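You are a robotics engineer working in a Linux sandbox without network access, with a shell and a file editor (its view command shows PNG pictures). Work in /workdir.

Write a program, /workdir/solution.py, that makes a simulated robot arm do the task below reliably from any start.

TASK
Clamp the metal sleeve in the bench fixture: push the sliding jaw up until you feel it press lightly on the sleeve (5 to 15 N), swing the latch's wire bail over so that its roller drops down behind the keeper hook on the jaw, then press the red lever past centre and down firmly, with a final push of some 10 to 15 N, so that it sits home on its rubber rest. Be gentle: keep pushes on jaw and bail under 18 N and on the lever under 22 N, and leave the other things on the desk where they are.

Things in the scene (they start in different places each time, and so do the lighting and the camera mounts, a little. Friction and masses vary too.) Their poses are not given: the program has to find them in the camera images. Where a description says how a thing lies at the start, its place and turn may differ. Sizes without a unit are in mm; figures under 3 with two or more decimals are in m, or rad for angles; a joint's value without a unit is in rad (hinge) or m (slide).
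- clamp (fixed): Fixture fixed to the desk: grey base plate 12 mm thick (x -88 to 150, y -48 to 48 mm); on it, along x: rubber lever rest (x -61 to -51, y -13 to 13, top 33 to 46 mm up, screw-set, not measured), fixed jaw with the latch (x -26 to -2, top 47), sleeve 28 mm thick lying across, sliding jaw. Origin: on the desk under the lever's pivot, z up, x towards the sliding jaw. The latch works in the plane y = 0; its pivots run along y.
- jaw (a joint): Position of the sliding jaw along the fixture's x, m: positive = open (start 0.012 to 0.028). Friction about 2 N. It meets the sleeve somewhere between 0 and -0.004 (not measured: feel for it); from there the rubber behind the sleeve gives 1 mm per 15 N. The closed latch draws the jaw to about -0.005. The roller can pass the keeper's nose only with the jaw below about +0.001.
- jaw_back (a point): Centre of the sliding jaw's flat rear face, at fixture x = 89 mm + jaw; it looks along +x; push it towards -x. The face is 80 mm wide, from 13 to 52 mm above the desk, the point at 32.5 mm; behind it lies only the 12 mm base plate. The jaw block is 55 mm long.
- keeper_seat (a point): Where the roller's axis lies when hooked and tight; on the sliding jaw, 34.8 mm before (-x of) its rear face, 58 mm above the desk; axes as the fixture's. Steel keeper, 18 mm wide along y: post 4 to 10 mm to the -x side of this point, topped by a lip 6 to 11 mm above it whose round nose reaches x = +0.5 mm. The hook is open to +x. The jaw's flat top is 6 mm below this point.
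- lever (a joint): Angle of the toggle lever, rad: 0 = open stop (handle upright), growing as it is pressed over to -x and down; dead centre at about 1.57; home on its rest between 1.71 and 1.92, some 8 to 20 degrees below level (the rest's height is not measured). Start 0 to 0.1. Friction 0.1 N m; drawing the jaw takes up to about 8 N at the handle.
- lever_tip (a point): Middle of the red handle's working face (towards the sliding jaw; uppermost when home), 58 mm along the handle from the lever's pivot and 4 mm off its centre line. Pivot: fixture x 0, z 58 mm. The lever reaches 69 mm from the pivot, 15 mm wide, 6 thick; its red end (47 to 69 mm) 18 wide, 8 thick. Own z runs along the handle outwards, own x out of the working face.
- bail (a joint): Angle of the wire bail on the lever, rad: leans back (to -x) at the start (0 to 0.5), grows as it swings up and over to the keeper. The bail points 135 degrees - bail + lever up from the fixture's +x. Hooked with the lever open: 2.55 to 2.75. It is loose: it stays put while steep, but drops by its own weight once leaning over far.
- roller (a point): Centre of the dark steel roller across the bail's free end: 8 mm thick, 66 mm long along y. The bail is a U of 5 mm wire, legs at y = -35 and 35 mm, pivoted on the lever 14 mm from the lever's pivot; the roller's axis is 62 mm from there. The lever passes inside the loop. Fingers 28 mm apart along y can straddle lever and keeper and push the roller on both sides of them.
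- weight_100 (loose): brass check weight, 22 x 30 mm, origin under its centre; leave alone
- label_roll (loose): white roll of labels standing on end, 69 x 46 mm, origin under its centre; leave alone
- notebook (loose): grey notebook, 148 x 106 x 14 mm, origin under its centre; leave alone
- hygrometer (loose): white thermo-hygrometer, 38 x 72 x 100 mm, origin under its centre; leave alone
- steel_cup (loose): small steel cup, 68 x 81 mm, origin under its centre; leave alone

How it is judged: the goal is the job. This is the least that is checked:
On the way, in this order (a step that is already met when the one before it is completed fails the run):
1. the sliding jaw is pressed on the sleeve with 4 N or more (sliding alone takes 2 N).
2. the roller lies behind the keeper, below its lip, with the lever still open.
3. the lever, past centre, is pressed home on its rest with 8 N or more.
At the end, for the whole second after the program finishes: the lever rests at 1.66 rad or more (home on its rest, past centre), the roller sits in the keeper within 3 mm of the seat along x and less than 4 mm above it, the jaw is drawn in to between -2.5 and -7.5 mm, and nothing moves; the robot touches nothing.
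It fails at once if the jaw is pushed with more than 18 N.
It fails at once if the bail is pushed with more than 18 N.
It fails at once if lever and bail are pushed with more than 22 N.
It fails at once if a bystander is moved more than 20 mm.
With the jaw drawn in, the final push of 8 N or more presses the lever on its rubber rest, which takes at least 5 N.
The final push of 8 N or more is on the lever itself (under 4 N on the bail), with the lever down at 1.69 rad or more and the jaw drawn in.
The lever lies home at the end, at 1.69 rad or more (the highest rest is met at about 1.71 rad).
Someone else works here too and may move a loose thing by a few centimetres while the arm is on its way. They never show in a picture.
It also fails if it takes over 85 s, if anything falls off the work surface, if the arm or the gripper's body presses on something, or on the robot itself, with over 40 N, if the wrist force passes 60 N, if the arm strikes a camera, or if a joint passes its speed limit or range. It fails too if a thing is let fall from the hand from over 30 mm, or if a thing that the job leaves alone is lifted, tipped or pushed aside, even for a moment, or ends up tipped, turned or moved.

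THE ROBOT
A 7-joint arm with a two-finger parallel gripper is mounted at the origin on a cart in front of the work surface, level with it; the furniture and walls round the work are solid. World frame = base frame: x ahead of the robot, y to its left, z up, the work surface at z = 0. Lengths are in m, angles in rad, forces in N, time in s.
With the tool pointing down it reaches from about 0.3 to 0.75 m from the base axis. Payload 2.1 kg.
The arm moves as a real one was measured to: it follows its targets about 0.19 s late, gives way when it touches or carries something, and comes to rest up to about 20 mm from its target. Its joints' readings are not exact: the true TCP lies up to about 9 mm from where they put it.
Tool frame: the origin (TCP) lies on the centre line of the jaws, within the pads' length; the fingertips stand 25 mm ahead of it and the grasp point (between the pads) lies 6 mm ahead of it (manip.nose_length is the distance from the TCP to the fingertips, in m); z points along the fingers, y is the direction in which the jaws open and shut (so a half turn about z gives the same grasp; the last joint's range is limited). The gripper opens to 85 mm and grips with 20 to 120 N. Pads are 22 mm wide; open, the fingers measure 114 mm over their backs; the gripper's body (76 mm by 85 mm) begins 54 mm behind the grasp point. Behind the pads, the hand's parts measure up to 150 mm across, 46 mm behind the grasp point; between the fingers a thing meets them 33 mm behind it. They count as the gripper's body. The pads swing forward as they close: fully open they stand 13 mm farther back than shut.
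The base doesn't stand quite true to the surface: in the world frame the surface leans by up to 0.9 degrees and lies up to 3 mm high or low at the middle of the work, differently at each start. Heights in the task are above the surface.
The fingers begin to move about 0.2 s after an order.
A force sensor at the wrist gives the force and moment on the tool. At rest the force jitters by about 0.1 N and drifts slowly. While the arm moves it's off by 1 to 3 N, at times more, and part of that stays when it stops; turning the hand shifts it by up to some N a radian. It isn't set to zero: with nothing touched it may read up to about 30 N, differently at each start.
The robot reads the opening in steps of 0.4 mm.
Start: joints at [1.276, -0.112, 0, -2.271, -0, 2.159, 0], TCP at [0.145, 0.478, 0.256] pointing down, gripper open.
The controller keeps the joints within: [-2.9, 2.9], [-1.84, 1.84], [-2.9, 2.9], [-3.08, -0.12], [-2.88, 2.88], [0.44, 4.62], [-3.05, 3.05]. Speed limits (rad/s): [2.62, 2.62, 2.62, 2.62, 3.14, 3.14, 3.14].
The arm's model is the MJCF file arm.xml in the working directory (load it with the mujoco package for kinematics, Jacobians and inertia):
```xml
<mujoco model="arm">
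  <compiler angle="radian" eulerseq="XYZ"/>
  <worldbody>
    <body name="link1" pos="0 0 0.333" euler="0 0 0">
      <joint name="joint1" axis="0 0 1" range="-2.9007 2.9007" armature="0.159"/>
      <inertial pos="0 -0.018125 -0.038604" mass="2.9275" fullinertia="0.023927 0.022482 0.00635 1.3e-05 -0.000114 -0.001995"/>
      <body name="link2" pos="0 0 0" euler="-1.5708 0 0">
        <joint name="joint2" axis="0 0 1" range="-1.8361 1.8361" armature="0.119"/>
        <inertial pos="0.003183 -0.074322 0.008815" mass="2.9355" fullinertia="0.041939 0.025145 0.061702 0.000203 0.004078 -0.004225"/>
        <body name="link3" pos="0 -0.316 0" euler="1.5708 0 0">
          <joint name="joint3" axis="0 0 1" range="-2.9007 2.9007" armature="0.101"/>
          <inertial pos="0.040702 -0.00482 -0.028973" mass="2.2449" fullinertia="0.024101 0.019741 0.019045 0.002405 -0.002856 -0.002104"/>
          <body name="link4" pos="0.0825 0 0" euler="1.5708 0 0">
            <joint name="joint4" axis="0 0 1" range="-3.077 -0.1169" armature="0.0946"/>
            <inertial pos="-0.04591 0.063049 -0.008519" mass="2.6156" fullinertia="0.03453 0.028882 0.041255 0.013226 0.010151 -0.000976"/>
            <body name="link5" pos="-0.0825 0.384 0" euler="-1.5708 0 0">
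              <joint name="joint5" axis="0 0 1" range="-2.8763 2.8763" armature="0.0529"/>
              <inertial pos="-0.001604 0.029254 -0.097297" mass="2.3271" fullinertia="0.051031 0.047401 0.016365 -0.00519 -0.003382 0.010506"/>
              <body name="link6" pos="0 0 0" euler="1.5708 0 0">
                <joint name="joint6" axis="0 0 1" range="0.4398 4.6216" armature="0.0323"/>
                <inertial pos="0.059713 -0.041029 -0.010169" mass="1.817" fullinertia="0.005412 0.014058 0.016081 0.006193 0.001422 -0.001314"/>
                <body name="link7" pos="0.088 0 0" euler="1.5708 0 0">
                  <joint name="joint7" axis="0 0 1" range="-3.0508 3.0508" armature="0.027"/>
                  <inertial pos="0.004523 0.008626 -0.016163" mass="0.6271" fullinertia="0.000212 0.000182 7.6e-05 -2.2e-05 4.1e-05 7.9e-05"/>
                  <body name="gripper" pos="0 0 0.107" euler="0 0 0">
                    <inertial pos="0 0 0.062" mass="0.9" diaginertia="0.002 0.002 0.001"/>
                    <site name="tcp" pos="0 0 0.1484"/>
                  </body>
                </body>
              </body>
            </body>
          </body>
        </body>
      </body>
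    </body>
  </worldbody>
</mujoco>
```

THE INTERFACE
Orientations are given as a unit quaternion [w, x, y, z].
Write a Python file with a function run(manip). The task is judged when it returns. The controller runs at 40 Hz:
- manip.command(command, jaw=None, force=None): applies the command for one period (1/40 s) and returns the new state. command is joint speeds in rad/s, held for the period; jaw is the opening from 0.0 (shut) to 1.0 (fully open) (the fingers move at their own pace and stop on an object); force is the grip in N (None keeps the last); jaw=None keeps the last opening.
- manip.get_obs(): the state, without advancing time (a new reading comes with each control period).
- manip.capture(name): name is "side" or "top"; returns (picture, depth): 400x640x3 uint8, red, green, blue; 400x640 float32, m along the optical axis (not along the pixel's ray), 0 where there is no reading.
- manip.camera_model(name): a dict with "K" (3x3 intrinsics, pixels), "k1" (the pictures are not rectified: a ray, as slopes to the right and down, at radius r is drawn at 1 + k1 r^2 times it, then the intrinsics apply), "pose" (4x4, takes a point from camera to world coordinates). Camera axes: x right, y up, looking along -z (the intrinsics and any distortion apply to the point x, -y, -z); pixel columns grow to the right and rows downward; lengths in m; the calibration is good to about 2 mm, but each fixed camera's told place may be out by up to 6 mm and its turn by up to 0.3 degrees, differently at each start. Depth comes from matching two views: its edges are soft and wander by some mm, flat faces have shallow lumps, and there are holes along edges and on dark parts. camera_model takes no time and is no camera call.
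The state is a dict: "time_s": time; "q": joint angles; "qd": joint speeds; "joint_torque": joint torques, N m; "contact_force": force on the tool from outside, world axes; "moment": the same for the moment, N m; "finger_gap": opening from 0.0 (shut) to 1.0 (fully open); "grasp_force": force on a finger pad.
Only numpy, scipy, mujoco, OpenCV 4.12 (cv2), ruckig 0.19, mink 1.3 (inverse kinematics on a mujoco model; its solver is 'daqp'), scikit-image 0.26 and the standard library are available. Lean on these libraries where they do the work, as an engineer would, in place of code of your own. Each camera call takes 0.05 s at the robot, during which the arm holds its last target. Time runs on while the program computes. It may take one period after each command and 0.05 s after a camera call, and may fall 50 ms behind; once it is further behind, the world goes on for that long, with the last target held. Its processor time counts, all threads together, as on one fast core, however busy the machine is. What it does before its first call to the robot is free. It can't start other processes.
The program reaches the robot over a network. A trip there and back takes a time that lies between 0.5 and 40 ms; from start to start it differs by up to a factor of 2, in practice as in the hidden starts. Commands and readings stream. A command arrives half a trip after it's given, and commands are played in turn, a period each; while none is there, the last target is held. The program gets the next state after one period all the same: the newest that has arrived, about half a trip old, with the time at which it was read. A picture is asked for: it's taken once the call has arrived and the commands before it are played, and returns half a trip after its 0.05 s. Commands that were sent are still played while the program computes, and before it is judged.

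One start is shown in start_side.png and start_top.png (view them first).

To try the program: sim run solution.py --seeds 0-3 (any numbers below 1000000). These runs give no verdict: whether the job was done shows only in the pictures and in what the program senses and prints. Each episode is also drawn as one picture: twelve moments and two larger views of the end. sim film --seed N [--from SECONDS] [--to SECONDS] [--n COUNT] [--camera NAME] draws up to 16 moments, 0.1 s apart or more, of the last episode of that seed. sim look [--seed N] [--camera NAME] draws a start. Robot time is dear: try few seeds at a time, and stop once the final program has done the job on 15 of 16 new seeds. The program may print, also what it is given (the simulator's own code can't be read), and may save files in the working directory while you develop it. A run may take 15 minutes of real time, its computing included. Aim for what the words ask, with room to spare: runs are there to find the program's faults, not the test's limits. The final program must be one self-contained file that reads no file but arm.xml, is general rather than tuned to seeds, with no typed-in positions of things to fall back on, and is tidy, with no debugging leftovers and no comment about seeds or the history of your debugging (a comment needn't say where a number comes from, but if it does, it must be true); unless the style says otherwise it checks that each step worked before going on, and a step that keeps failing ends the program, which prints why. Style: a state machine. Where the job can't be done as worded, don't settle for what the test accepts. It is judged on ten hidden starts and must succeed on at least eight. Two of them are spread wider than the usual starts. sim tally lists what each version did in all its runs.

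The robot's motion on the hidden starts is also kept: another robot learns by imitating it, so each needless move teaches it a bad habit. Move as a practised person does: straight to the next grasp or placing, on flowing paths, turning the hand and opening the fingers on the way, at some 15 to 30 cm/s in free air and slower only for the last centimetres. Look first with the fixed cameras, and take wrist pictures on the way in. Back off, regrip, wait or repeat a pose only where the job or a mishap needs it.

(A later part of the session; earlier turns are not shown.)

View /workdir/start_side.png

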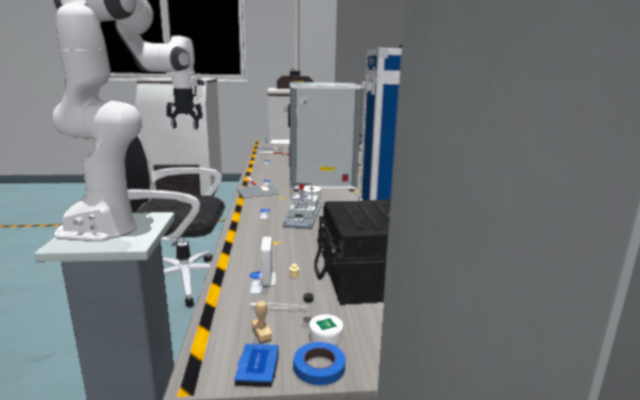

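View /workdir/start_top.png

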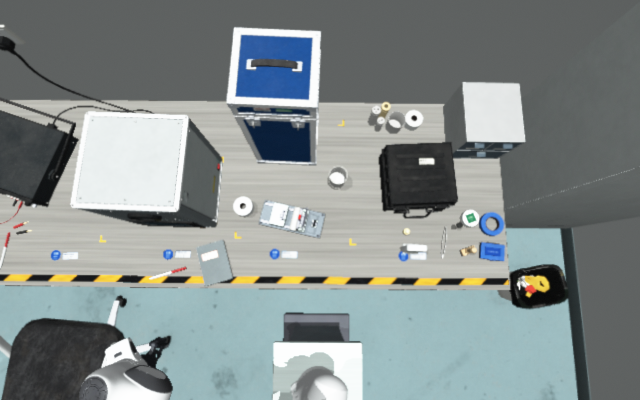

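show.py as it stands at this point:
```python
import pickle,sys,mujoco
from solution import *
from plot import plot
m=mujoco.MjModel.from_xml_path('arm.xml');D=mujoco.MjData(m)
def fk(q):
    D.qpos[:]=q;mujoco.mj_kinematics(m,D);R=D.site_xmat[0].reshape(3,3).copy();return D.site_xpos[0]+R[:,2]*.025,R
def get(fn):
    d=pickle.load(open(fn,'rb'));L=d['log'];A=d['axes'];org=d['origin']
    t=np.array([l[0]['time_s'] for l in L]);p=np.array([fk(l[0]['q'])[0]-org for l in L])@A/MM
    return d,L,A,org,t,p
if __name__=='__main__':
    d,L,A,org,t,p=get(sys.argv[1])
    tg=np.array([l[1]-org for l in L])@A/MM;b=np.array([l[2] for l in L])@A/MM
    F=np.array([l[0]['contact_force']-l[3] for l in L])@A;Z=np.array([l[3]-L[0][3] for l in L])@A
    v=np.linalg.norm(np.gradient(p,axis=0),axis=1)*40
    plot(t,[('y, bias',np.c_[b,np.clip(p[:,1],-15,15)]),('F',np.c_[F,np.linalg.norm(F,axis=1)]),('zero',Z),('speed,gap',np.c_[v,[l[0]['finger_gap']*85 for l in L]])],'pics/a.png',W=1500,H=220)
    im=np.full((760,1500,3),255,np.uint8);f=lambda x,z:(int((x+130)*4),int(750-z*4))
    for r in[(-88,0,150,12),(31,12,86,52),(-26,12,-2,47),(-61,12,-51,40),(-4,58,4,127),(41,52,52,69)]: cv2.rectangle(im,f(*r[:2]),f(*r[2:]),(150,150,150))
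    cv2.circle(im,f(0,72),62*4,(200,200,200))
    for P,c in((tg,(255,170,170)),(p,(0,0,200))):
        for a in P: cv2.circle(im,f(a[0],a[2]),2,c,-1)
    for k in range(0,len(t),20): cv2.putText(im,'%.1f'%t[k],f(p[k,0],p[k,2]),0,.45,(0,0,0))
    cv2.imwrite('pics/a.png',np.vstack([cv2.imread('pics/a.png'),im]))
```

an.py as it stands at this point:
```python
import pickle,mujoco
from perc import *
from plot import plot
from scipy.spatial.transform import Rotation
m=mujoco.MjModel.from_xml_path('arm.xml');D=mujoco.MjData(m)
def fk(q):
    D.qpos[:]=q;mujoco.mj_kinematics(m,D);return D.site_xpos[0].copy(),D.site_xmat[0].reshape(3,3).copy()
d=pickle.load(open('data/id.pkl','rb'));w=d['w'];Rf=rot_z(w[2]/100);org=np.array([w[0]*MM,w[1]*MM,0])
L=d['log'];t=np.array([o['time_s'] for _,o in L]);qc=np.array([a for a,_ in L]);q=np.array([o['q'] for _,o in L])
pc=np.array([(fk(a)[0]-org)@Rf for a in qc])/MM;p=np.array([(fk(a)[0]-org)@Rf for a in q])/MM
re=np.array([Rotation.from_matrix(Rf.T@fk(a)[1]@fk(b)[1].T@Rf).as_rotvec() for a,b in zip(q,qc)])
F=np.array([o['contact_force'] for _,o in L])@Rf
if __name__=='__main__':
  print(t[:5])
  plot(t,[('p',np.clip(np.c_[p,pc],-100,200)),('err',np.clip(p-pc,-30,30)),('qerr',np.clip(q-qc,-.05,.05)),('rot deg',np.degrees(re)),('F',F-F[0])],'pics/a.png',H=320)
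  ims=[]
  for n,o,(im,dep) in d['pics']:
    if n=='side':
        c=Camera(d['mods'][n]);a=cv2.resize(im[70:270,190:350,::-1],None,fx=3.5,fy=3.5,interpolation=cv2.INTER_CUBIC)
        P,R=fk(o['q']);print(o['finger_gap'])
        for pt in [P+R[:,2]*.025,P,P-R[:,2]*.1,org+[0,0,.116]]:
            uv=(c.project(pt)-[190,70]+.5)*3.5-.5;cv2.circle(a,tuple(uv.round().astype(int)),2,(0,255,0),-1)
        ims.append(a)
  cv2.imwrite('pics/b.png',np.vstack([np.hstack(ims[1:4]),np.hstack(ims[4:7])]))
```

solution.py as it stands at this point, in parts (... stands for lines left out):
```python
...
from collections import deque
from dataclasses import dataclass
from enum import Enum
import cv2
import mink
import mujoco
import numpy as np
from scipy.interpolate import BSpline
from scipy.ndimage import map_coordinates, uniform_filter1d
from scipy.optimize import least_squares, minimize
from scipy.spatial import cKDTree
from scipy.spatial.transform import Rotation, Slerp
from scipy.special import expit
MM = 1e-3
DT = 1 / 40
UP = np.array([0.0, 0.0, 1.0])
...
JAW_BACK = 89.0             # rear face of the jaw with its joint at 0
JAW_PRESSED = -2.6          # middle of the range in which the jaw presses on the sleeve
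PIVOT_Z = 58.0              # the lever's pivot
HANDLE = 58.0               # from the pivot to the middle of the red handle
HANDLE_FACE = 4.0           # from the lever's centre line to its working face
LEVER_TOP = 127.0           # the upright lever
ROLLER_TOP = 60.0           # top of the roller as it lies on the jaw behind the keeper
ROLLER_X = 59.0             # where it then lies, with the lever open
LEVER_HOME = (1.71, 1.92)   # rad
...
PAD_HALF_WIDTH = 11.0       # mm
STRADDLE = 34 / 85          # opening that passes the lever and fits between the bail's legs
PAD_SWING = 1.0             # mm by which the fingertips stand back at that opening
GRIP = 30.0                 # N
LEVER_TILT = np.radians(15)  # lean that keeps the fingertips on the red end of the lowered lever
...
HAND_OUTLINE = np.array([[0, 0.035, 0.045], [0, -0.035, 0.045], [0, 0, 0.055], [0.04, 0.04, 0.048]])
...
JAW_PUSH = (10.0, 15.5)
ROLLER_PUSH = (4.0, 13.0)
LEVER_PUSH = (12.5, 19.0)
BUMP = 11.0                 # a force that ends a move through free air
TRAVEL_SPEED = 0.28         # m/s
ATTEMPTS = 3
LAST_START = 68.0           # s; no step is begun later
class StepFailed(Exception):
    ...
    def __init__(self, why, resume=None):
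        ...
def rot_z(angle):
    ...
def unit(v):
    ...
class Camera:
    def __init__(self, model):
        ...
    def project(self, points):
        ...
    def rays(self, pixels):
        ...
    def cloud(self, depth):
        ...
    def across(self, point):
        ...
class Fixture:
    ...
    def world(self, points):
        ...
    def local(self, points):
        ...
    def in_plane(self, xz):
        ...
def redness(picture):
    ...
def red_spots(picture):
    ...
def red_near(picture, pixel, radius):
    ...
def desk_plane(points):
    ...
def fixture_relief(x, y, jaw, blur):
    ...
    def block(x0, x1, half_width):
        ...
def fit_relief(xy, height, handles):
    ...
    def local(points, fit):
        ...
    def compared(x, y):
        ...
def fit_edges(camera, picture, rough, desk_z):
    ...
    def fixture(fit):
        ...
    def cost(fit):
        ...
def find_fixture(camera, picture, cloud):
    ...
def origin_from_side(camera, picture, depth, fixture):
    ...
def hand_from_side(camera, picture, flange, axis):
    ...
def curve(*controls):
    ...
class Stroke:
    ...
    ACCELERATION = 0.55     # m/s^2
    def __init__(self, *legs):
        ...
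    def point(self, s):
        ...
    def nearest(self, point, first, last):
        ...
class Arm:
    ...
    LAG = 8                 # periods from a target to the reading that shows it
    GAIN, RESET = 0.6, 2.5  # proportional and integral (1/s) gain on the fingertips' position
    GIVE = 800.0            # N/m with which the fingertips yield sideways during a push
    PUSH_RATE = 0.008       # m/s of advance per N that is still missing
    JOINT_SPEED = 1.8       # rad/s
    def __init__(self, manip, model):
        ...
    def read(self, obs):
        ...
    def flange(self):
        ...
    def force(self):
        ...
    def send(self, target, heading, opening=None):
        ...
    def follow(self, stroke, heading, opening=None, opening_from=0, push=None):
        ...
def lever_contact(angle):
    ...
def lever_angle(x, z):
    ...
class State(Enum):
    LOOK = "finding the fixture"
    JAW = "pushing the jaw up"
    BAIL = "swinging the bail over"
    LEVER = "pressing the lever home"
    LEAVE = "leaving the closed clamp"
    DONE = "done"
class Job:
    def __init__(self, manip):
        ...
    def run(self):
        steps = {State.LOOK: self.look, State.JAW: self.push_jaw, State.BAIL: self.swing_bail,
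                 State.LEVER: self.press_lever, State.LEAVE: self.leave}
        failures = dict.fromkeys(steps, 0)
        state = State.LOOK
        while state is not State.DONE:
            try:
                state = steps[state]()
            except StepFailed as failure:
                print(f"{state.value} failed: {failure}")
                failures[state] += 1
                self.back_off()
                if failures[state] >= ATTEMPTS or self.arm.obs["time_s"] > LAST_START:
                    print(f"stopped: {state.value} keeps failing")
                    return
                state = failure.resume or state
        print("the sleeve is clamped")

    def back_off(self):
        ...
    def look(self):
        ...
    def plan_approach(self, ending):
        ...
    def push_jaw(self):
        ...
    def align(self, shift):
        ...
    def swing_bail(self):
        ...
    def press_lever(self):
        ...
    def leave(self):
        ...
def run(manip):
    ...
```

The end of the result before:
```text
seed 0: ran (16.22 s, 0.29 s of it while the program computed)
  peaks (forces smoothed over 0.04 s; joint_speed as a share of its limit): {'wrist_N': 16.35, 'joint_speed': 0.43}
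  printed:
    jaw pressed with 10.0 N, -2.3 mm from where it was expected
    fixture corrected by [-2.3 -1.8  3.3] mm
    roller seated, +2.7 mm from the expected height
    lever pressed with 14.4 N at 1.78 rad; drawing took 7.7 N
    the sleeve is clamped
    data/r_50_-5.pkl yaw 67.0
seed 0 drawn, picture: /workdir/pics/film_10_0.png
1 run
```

```bash
cd /workdir; python show.py data/r_50_-5.pkl
```

View /workdir/pics/a.png

View /workdir/pics/film_10_0.png

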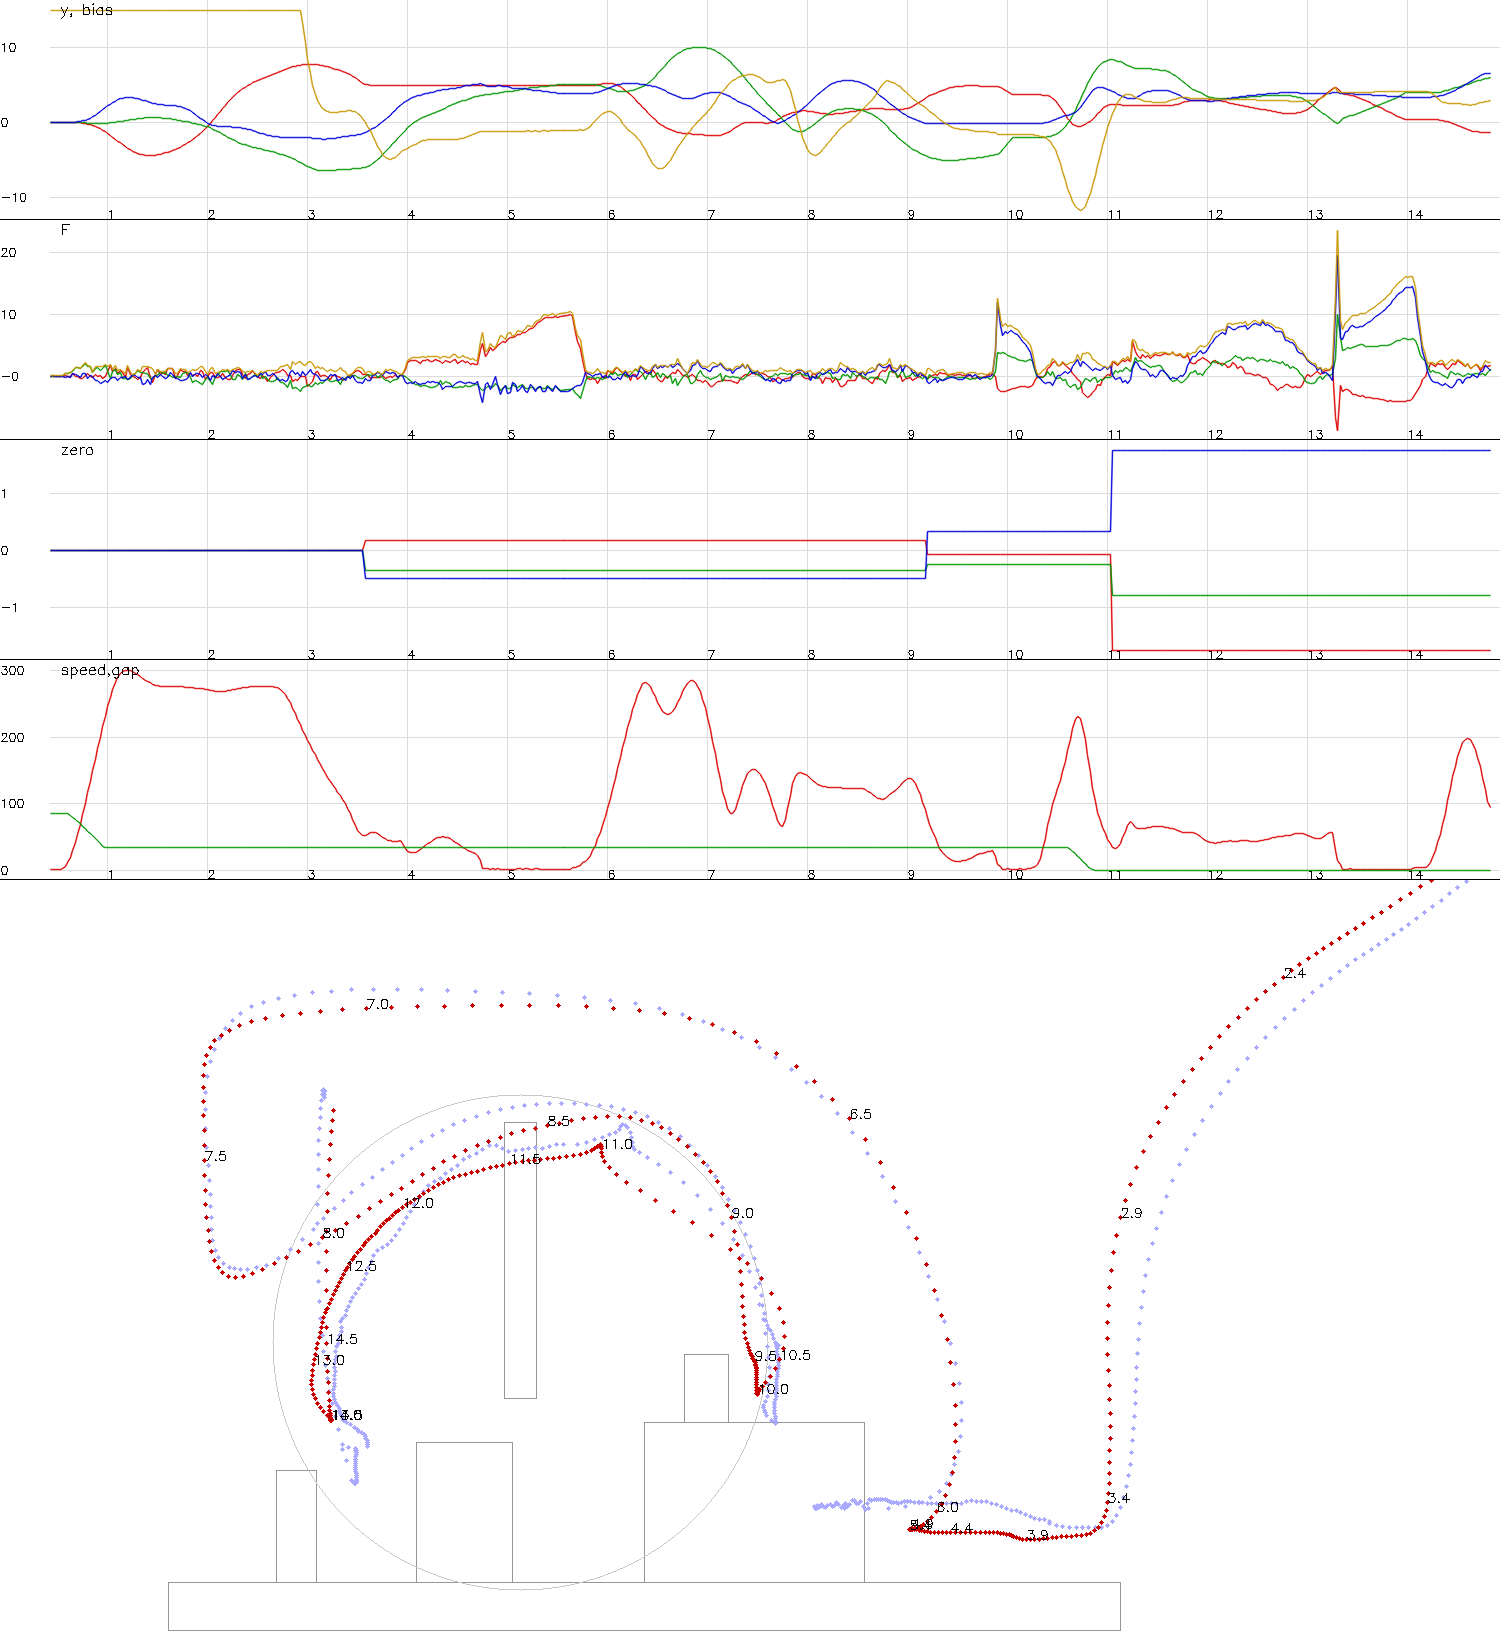

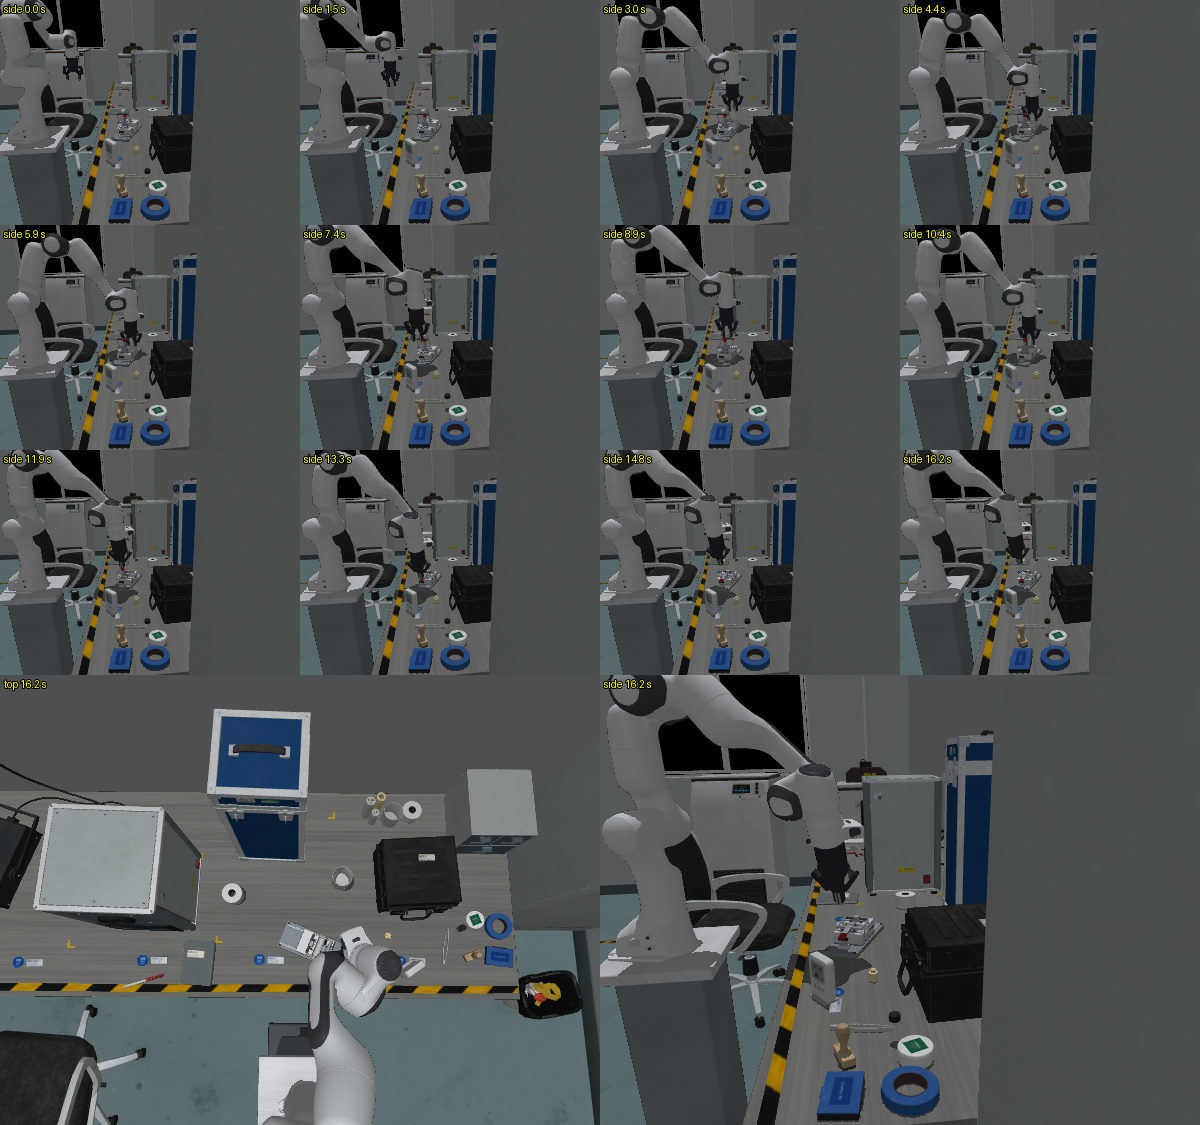

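```bash
cd /workdir; cat > fit.py <<'E'
import pickle,mujoco,numpy as np
from scipy.optimize import least_squares
from scipy.ndimage import gaussian_filter1d as gf
np.set_printoptions(precision=2,suppress=True,linewidth=150)
m=mujoco.MjModel.from_xml_path('arm.xml');D=mujoco.MjData(m)
sets=[]
d=pickle.load(open('data/id.pkl','rb'));O=[o for _,o in d['log']];qc=np.array([a for a,_ in d['log']]);sets.append((O,qc))
d=pickle.load(open('data/r_50_-5.pkl','rb'));O=[l[0] for l in d['log']];sets.append((O,O[0]['q']+np.cumsum([l[5] for l in d['log']],0)/40))
S=[]
for O,qc in sets:
    q=np.array([o['q'] for o in O]);v=np.array([o['qd'] for o in O]);tau=np.array([o['joint_torque'] for o in O]);F=np.array([o['contact_force'] for o in O]);F-=F[:3].mean(0)
    a=np.gradient(gf(v,1,axis=0),axis=0)*40;J=[];dyn=[];G=[]
    for k in range(len(q)):
        D.qpos[:]=q[k];D.qvel[:]=v[k];D.qacc[:]=a[k];mujoco.mj_inverse(m,D);jp=np.zeros((3,7));jr=jp.copy()
        mujoco.mj_jacBody(m,D,jp,jr,m.body('gripper').id);J.append(np.r_[jp,jr]);G.append(D.qfrc_bias.copy())
        mujoco.mj_jacSite(m,D,jp,jr,0);dyn.append(D.qfrc_inverse-D.qfrc_bias-jp.T@F[k]*(np.linalg.norm(F[k])>3))
    S.append((q,v,qc+(np.array([1.276,-0.112,0,-2.271,0,2.159,0])-q[0]),tau-np.array(G),np.array(J),np.array(dyn)))
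def ctl(p,s):
    q,v,qc,tau,J,dyn=s;n=np.arange(len(q))
    e=np.stack([np.interp(n-p[18],n,c) for c in qc.T],1)-q
    kx=np.repeat(p[14:16],3);kd=np.repeat(p[16:18],3)
    return p[:7]*e-p[7:14]*v+np.einsum('nij,ni->nj',J,kx*np.einsum('nij,nj->ni',J,e)-kd*np.einsum('nij,nj->ni',J,v))
p0=np.r_[40,30,50,25,35,25,10,4,6,5,5,3,2,1,400,15,37,2,1.5,np.zeros(7)]
r=least_squares(lambda p:np.concatenate([(ctl(p,s)+p[19:]-s[3]).ravel() for s in S]),p0,loss='soft_l1',f_scale=.2);print(r.x,r.fun.reshape(-1,7).std(0))
for p in (p0,r.x):
  for s in S:
    y=ctl(p,s)-s[5];v=s[1]
    for j in range(7):
        k=abs(v[:,j])>.02;A=np.c_[np.sign(v[k,j]),v[k,j],np.ones(k.sum())];c=np.linalg.lstsq(A,y[k,j],rcond=None)[0];print(j,c,round((A@c-y[k,j]).std(),2),end=' | ')
    print()
E
python fit.py
```

```text
[ 41.03  30.25  50.88  26.3   35.    25.08   9.99   5.68   7.33   6.     6.4    3.45   2.49   1.3  399.64  15.05  34.99   1.84   2.61  -0.27   0.01
  -0.21  -0.06  -0.    -0.02   0.05] [0.1  0.1  0.1  0.11 0.02 0.03 0.02]
0 [ 0.61  4.74 -0.04] 0.44 | 1 [ 0.97  3.04 -1.51] 0.55 | 2 [ 0.68  4.01 -0.3 ] 0.43 | 3 [1.23 0.9  1.54] 0.29 | 4 [0.84 1.4  0.05] 0.08 | 5 [0.62 0.72 0.38] 0.04 | 6 [ 0.34  0.63 -0.04] 0.05 | 
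0 [0.94 4.23 0.14] 0.43 | 1 [ 1.02  3.53 -1.95] 0.63 | 2 [  0.98 -13.98  -0.98] 0.43 | 3 [0.82 1.5  1.56] 0.42 | 4 [0.81 1.37 0.2 ] 0.33 | 5 [0.6  0.87 0.42] 0.13 | 6 [ 0.36  0.56 -0.04] 0.08 | 
0 [0.7  0.41 0.15] 0.13 | 1 [ 0.89  0.54 -1.51] 0.32 | 2 [ 0.73  0.12 -0.07] 0.15 | 3 [ 1.05 -1.05  1.46] 0.3 | 4 [0.81 0.1  0.07] 0.02 | 5 [ 0.61 -0.06  0.37] 0.03 | 6 [ 0.34  0.08 -0.03] 0.05 | 
0 [ 0.9  -0.16  0.16] 0.29 | 1 [ 0.91  0.89 -1.98] 0.42 | 2 [ 0.11 25.9  -0.11] 0.66 | 3 [ 0.73 -0.05  1.6 ] 0.31 | 4 [0.8  0.03 0.19] 0.16 | 5 [0.6  0.   0.41] 0.13 | 6 [ 0.35  0.04 -0.04] 0.05 |
```

```bash
cd /workdir; cat > mock.py <<'E'
"""Offline stand-in: fitted arm + latch built from the task text. No cameras."""
import mujoco,numpy as np,sys,pickle,importlib
from collections import deque
import solution as S
KQ=np.array([41,30,51,26,35,25,10.]);DQ=np.array([5.7,7.3,6,6.4,3.45,2.5,1.3]);KX=np.repeat([400,15.],3);DX=np.repeat([35,1.85],3)
class Mock:
    nose_length=.025
    def __init__(s,seed,mu=.9,bailfr=None,jawfr=2):
        r=s.r=np.random.default_rng(seed);u=r.uniform
        s.org=np.array([u(.46,.62),u(-.07,.15),u(-.003,.003)]);s.yaw=np.radians(u(60,120));s.contact=u(-.004,0);rest=u(.033,.046)
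        x=open('arm.xml').read()
        fr=np.array([.7,.9,.73,1.05,.8,.6,.34])*u(.7,1.35,7)
        for j in range(7): x=x.replace(f'name="joint{j+1}"',f'name="joint{j+1}" frictionloss="{fr[j]}" solimpfriction=".999 .999 .001" solreffriction=".004 1"')
        x=x.replace('<site name="tcp" pos="0 0 0.1484"/>','<site name="tcp" pos="0 0 0.1484"/>'+''.join(f'<geom name="f{k}" type="box" size=".011 .0037 .026" pos="0 0 .1474" contype="2" conaffinity="1" friction="{mu}" priority="1" solref=".006 1"/>' for k in(0,1)))
        c='contype="1" conaffinity="2"';bf=bailfr or u(.017,.02)
        x=x.replace('<worldbody>',f'''<option timestep=".00125" cone="elliptic" impratio="5" integrator="implicitfast"/><default><geom solref=".003 1" friction=".15"/></default><worldbody>''')
        x=x.replace('</worldbody>',f'''<body name="fx" pos="{s.org[0]} {s.org[1]} {s.org[2]}" euler="0 0 {s.yaw}">
<geom type="box" size=".119 .048 .006" pos=".031 0 .006" {c}/><geom type="box" size=".012 .04 .0175" pos="-.014 0 .0295" {c}/>
<geom name="rest" type="box" size=".005 .013 .005" pos="-.056 0 {rest-.005}" contype="8" conaffinity="0"/>
<body name="jaw"><joint name="jaw" type="slide" axis="1 0 0" frictionloss="{jawfr}" damping="5" solimpfriction=".999 .999 .001"/><geom name="jaw" type="box" size=".0275 .04 .0195" pos=".0615 0 .0325" mass=".4" contype="5" conaffinity="2"/>
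<geom name="post" type="box" size=".003 .009 .0085" pos=".0472 0 .0605" mass=".01" contype="5" conaffinity="2"/><geom name="lip" type="capsule" size=".0025" fromto=".0522 -.007 .0665 .0522 .007 .0665" mass=".01" contype="5" conaffinity="2"/></body>
<body name="lever" pos="0 0 .058"><joint name="lever" axis="0 -1 0" range="0 2.3" frictionloss=".1" armature="1e-4" damping=".005" solimpfriction=".999 .999 .001"/><geom name="l0" type="box" size=".003 .0075 .0235" pos="0 0 .0235" mass=".03" contype="1" conaffinity="10"/><geom name="l1" type="box" size=".004 .009 .011" pos="0 0 .058" mass=".01" contype="1" conaffinity="10"/>
<body name="bail" pos="0 0 .014" euler="0 {-np.radians(135)} 0"><joint name="bail" axis="0 1 0" frictionloss="{bf}" armature="2e-5" damping=".0005" solimpfriction=".999 .999 .001"/><geom name="roller" type="capsule" size=".004" fromto=".062 -.033 0 .062 .033 0" mass=".026" contype="1" conaffinity="6"/>
<geom name="b0" type="capsule" size=".0025" fromto="0 .035 0 .062 .035 0" mass=".01" {c}/><geom name="b1" type="capsule" size=".0025" fromto="0 -.035 0 .062 -.035 0" mass=".01" {c}/></body></body></body></worldbody>''')
        s.m=mujoco.MjModel.from_xml_string(x);s.d=mujoco.MjData(s.m);s.u=np.array([1.276,-.112,0,-2.271,0,2.159,0])
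        s.d.qpos[:7]=s.u;s.d.qpos[7:]=[u(.012,.028),u(0,.1),u(0,.5)];s.gap=1.;s.gq=deque([1.]*8,maxlen=8);s.want=1.
        s.qoff=r.normal(0,.003,7)*0;s.pay=u(0,5);s.lat=int(u(.0,.06)/.00125);s.q=deque([np.zeros(7)]*(s.lat+1));s.f0=r.normal(0,5,3);s.n=np.zeros(3);s.peak={};s.hist=[];s.fs=deque(maxlen=32);s.uf=s.u.copy()
        s.gid={s.m.geom(k).id for k in('f0','f1')};s.F=np.zeros(3)
        for _ in range(20): s.command(np.zeros(7))
    def camera_model(s,n): return dict(K=np.eye(3),k1=0,pose=np.eye(4))
    def get_obs(s): return s.o
    def command(s,c,jaw=None,force=None):
        m,d=s.m,s.d
        if jaw is not None:s.want=jaw
        s.gq.append(s.want);s.gap+=np.clip(s.gq[0]-s.gap,-.04,.04)
        for k,sg in((0,1),(1,-1)): m.geom(f'f{k}').pos[1]=sg*(s.gap*.0425+.0037);m.geom(f'f{k}').pos[2]=.1474-.013*s.gap**2.7
        jp=np.zeros((3,m.nv));jr=jp.copy();b=m.body('gripper').id;f6=np.zeros(6)
        for k in range(20):
            s.q.append(np.array(c));s.u=s.u+s.q.popleft()*.00125;s.uf+=(s.u-s.uf)*.00125/.02
            mujoco.mj_step1(m,d);mujoco.mj_jacBody(m,d,jp,jr,b);J=np.r_[jp,jr][:,:7];e=s.uf-d.qpos[:7];v=d.qvel[:7]
            d.qfrc_applied[:7]=KQ*e-DQ*v+J.T@(KX*(J@e)-DX*(J@v))+d.qfrc_bias[:7]-J[2]*s.pay
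            d.qfrc_applied[7]=max(0,s.contact-d.qpos[7])*13000
            mujoco.mj_step2(m,d);F=np.zeros(3);by=dict(jaw=np.zeros(3),lever=np.zeros(3),bail=np.zeros(3),fx=np.zeros(3))
            for i in range(d.ncon):
                co=d.contact[i];g=(co.geom1 in s.gid)-(co.geom2 in s.gid)
                if g:
                    mujoco.mj_contactForce(m,d,i,f6);f=-g*co.frame.reshape(3,3).T@f6[:3];F+=f;by[m.body(m.geom_bodyid[co.geom2 if g>0 else co.geom1]).name]+=f
            s.fs.append([np.linalg.norm(x) for x in by.values()])
            if k%5==0:
                for n,x in zip(by,np.mean(s.fs,0)): s.peak[n]=max(s.peak.get(n,0),x)
        sp=np.linalg.norm(J[:3]@v);s.n=.6*s.n+s.r.normal(0,.08+min(sp*6,.7),3);s.F=F
        s.o=dict(time_s=d.time,q=d.qpos[:7].copy(),qd=v.copy(),contact_force=F+s.f0+s.n,finger_gap=s.gap)
        s.hist.append(d.qpos[7:].copy());return s.o
def episode(seed,err=(0,0,0),cal=1.5,quiet=True,prep=None,**kw):
    w=Mock(seed,**kw);r=w.r;A=S.rot_z(w.yaw);log=[]
    if prep: prep(w)
    j=S.Job(w);cmd=w.command
    def command(c,**k):
        o=cmd(c,**k);a=j.arm;log.append((o,a.target.copy(),a.bias.copy(),a.zero.copy(),j.fixture.origin.copy(),np.array(c),w.F));return o
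    w.command=command
    def look():
        j.fixture=S.Fixture(w.org+np.clip(r.normal(0,.005,3),-.011,.011),S.rot_z(w.yaw+r.normal(0,.008)),w.d.qpos[7]*1e3);j.tall_things=S.cKDTree([[9,9]]);return S.State.JAW
    def align(shift):
        f=j.fixture;o=f.origin+shift*f.axes[:,0];l=(o-w.org)@A;l[1:]=r.normal(0,cal*1e-3,2);f.origin=w.org+A@(l+np.array(err)*1e-3)
    j.look=look;j.align=align;j.lever_seen_up=lambda:False
    out=[];S.print=(lambda *a:out.append(' '.join(map(str,a)))) if quiet else print
    j.run()
    for _ in range(20): cmd(np.zeros(7))
    pickle.dump(dict(log=log,axes=A,origin=w.org),open(f'data/m{seed}.pkl','wb'))
    import show
    p=np.array([show.fk(l[0]['q'])[0]-w.org for l in log])@A*1e3;pl=np.array([l[4]-w.org for l in log])@A*1e3
    H=np.array(w.hist[20:20+len(log)]);k0=np.argmax(H[:,0]<w.contact);v=np.linalg.norm(np.gradient(p,axis=0),axis=1)*40
    kr=np.argmax(H[:,1]>H[:,1].max()-.02);Fn=np.linalg.norm([l[6] for l in log],axis=1);kb=np.argmax((H[:,2]>2.5)&(Fn>.5))
    ok=1.69<w.d.qpos[8] and -.0075<w.d.qpos[7]<-.0025 and out[-1:]==['the sleeve is clamped']
    Fl=(np.array([l[6] for l in log])@A)[kr+8:];Fl=Fl[np.linalg.norm(Fl,axis=1).argmax()] if len(Fl) else np.zeros(3)
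    C=np.array([l[5] for l in log])
    return f"{seed} {'ok ' if ok else 'BAD'} t={w.d.time-1:.1f} peaks "+' '.join(f'{k}={x:.1f}' for k,x in w.peak.items())+f" ymax={abs(p-pl)[k0+50:,1].max():.1f} yrms={(p-pl)[k0+50:,1].std():.1f} v jaw/roll/rest={v[k0-2]:.0f}/{v[kb-2]:.0f}/{v[kr-2]:.0f} Fend={Fl.round(1)} jerk={abs(np.diff(C,axis=0)).max():.2f} "+'|'.join(o for o in out if 'fail' in o or 'stop' in o)
if __name__=='__main__':
    from multiprocessing import Pool
    print('\n'.join(Pool(4).map(episode,range(int(sys.argv[1]),int(sys.argv[2])))))
E
export OMP_NUM_THREADS=1 OPENBLAS_NUM_THREADS=1; time python mock.py 0 8; python show.py data/m0.pkl
```

View /workdir/pics/a.png

```text
0 ok  t=14.4 peaks jaw=9.9 lever=22.9 bail=13.5 fx=0.0 ymax=11.0 yrms=3.3 v jaw/roll/rest=23/30/60 Fend=[-3.4  3.5 12.8] jerk=0.86 
1 ok  t=29.7 peaks jaw=10.5 lever=12.4 bail=16.1 fx=0.0 ymax=11.8 yrms=3.6 v jaw/roll/rest=22/30/26 Fend=[-2.5  2.5 11.9] jerk=0.67 swinging the bail over failed: the push grew too hard|swinging the bail over failed: the push grew too hard|pressing the lever home failed: the push grew too hard
2 ok  t=13.8 peaks jaw=9.9 lever=21.0 bail=13.5 fx=0.0 ymax=11.3 yrms=3.3 v jaw/roll/rest=21/27/44 Fend=[-5.7  6.5 13.6] jerk=0.67 
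3 BAD t=20.3 peaks jaw=10.8 lever=0.0 bail=17.3 fx=0.0 ymax=9.6 yrms=3.5 v jaw/roll/rest=28/29/59 Fend=[-2.2  7.4 20.7] jerk=0.51 swinging the bail over failed: the push grew too hard|swinging the bail over failed: the push grew too hard|swinging the bail over failed: the push grew too hard|stopped: swinging the bail over keeps failing
4 ok  t=14.5 peaks jaw=10.1 lever=16.3 bail=11.2 fx=0.0 ymax=7.7 yrms=2.9 v jaw/roll/rest=46/28/38 Fend=[-7.3  5.1 13.8] jerk=1.02 
5 ok  t=25.0 peaks jaw=10.4 lever=13.7 bail=12.7 fx=0.0 ymax=8.9 yrms=3.1 v jaw/roll/rest=30/31/25 Fend=[-5.   4.7 12. ] jerk=0.86 swinging the bail over failed: the push grew too hard|swinging the bail over failed: the push grew too hard
6 ok  t=24.3 peaks jaw=10.1 lever=22.6 bail=13.7 fx=0.0 ymax=10.5 yrms=3.3 v jaw/roll/rest=46/30/45 Fend=[-5.2  5.9 13.9] jerk=0.70 swinging the bail over failed: the push grew too hard|swinging the bail over failed: the push grew too hard
7 ok  t=18.9 peaks jaw=9.6 lever=17.9 bail=13.6 fx=0.0 ymax=15.7 yrms=4.2 v jaw/roll/rest=24/30/34 Fend=[-4.9  4.4 11.8] jerk=0.82 pressing the lever home failed: the push grew too hard

real	0m12.720s
user	0m38.625s
sys	0m0.330s
```

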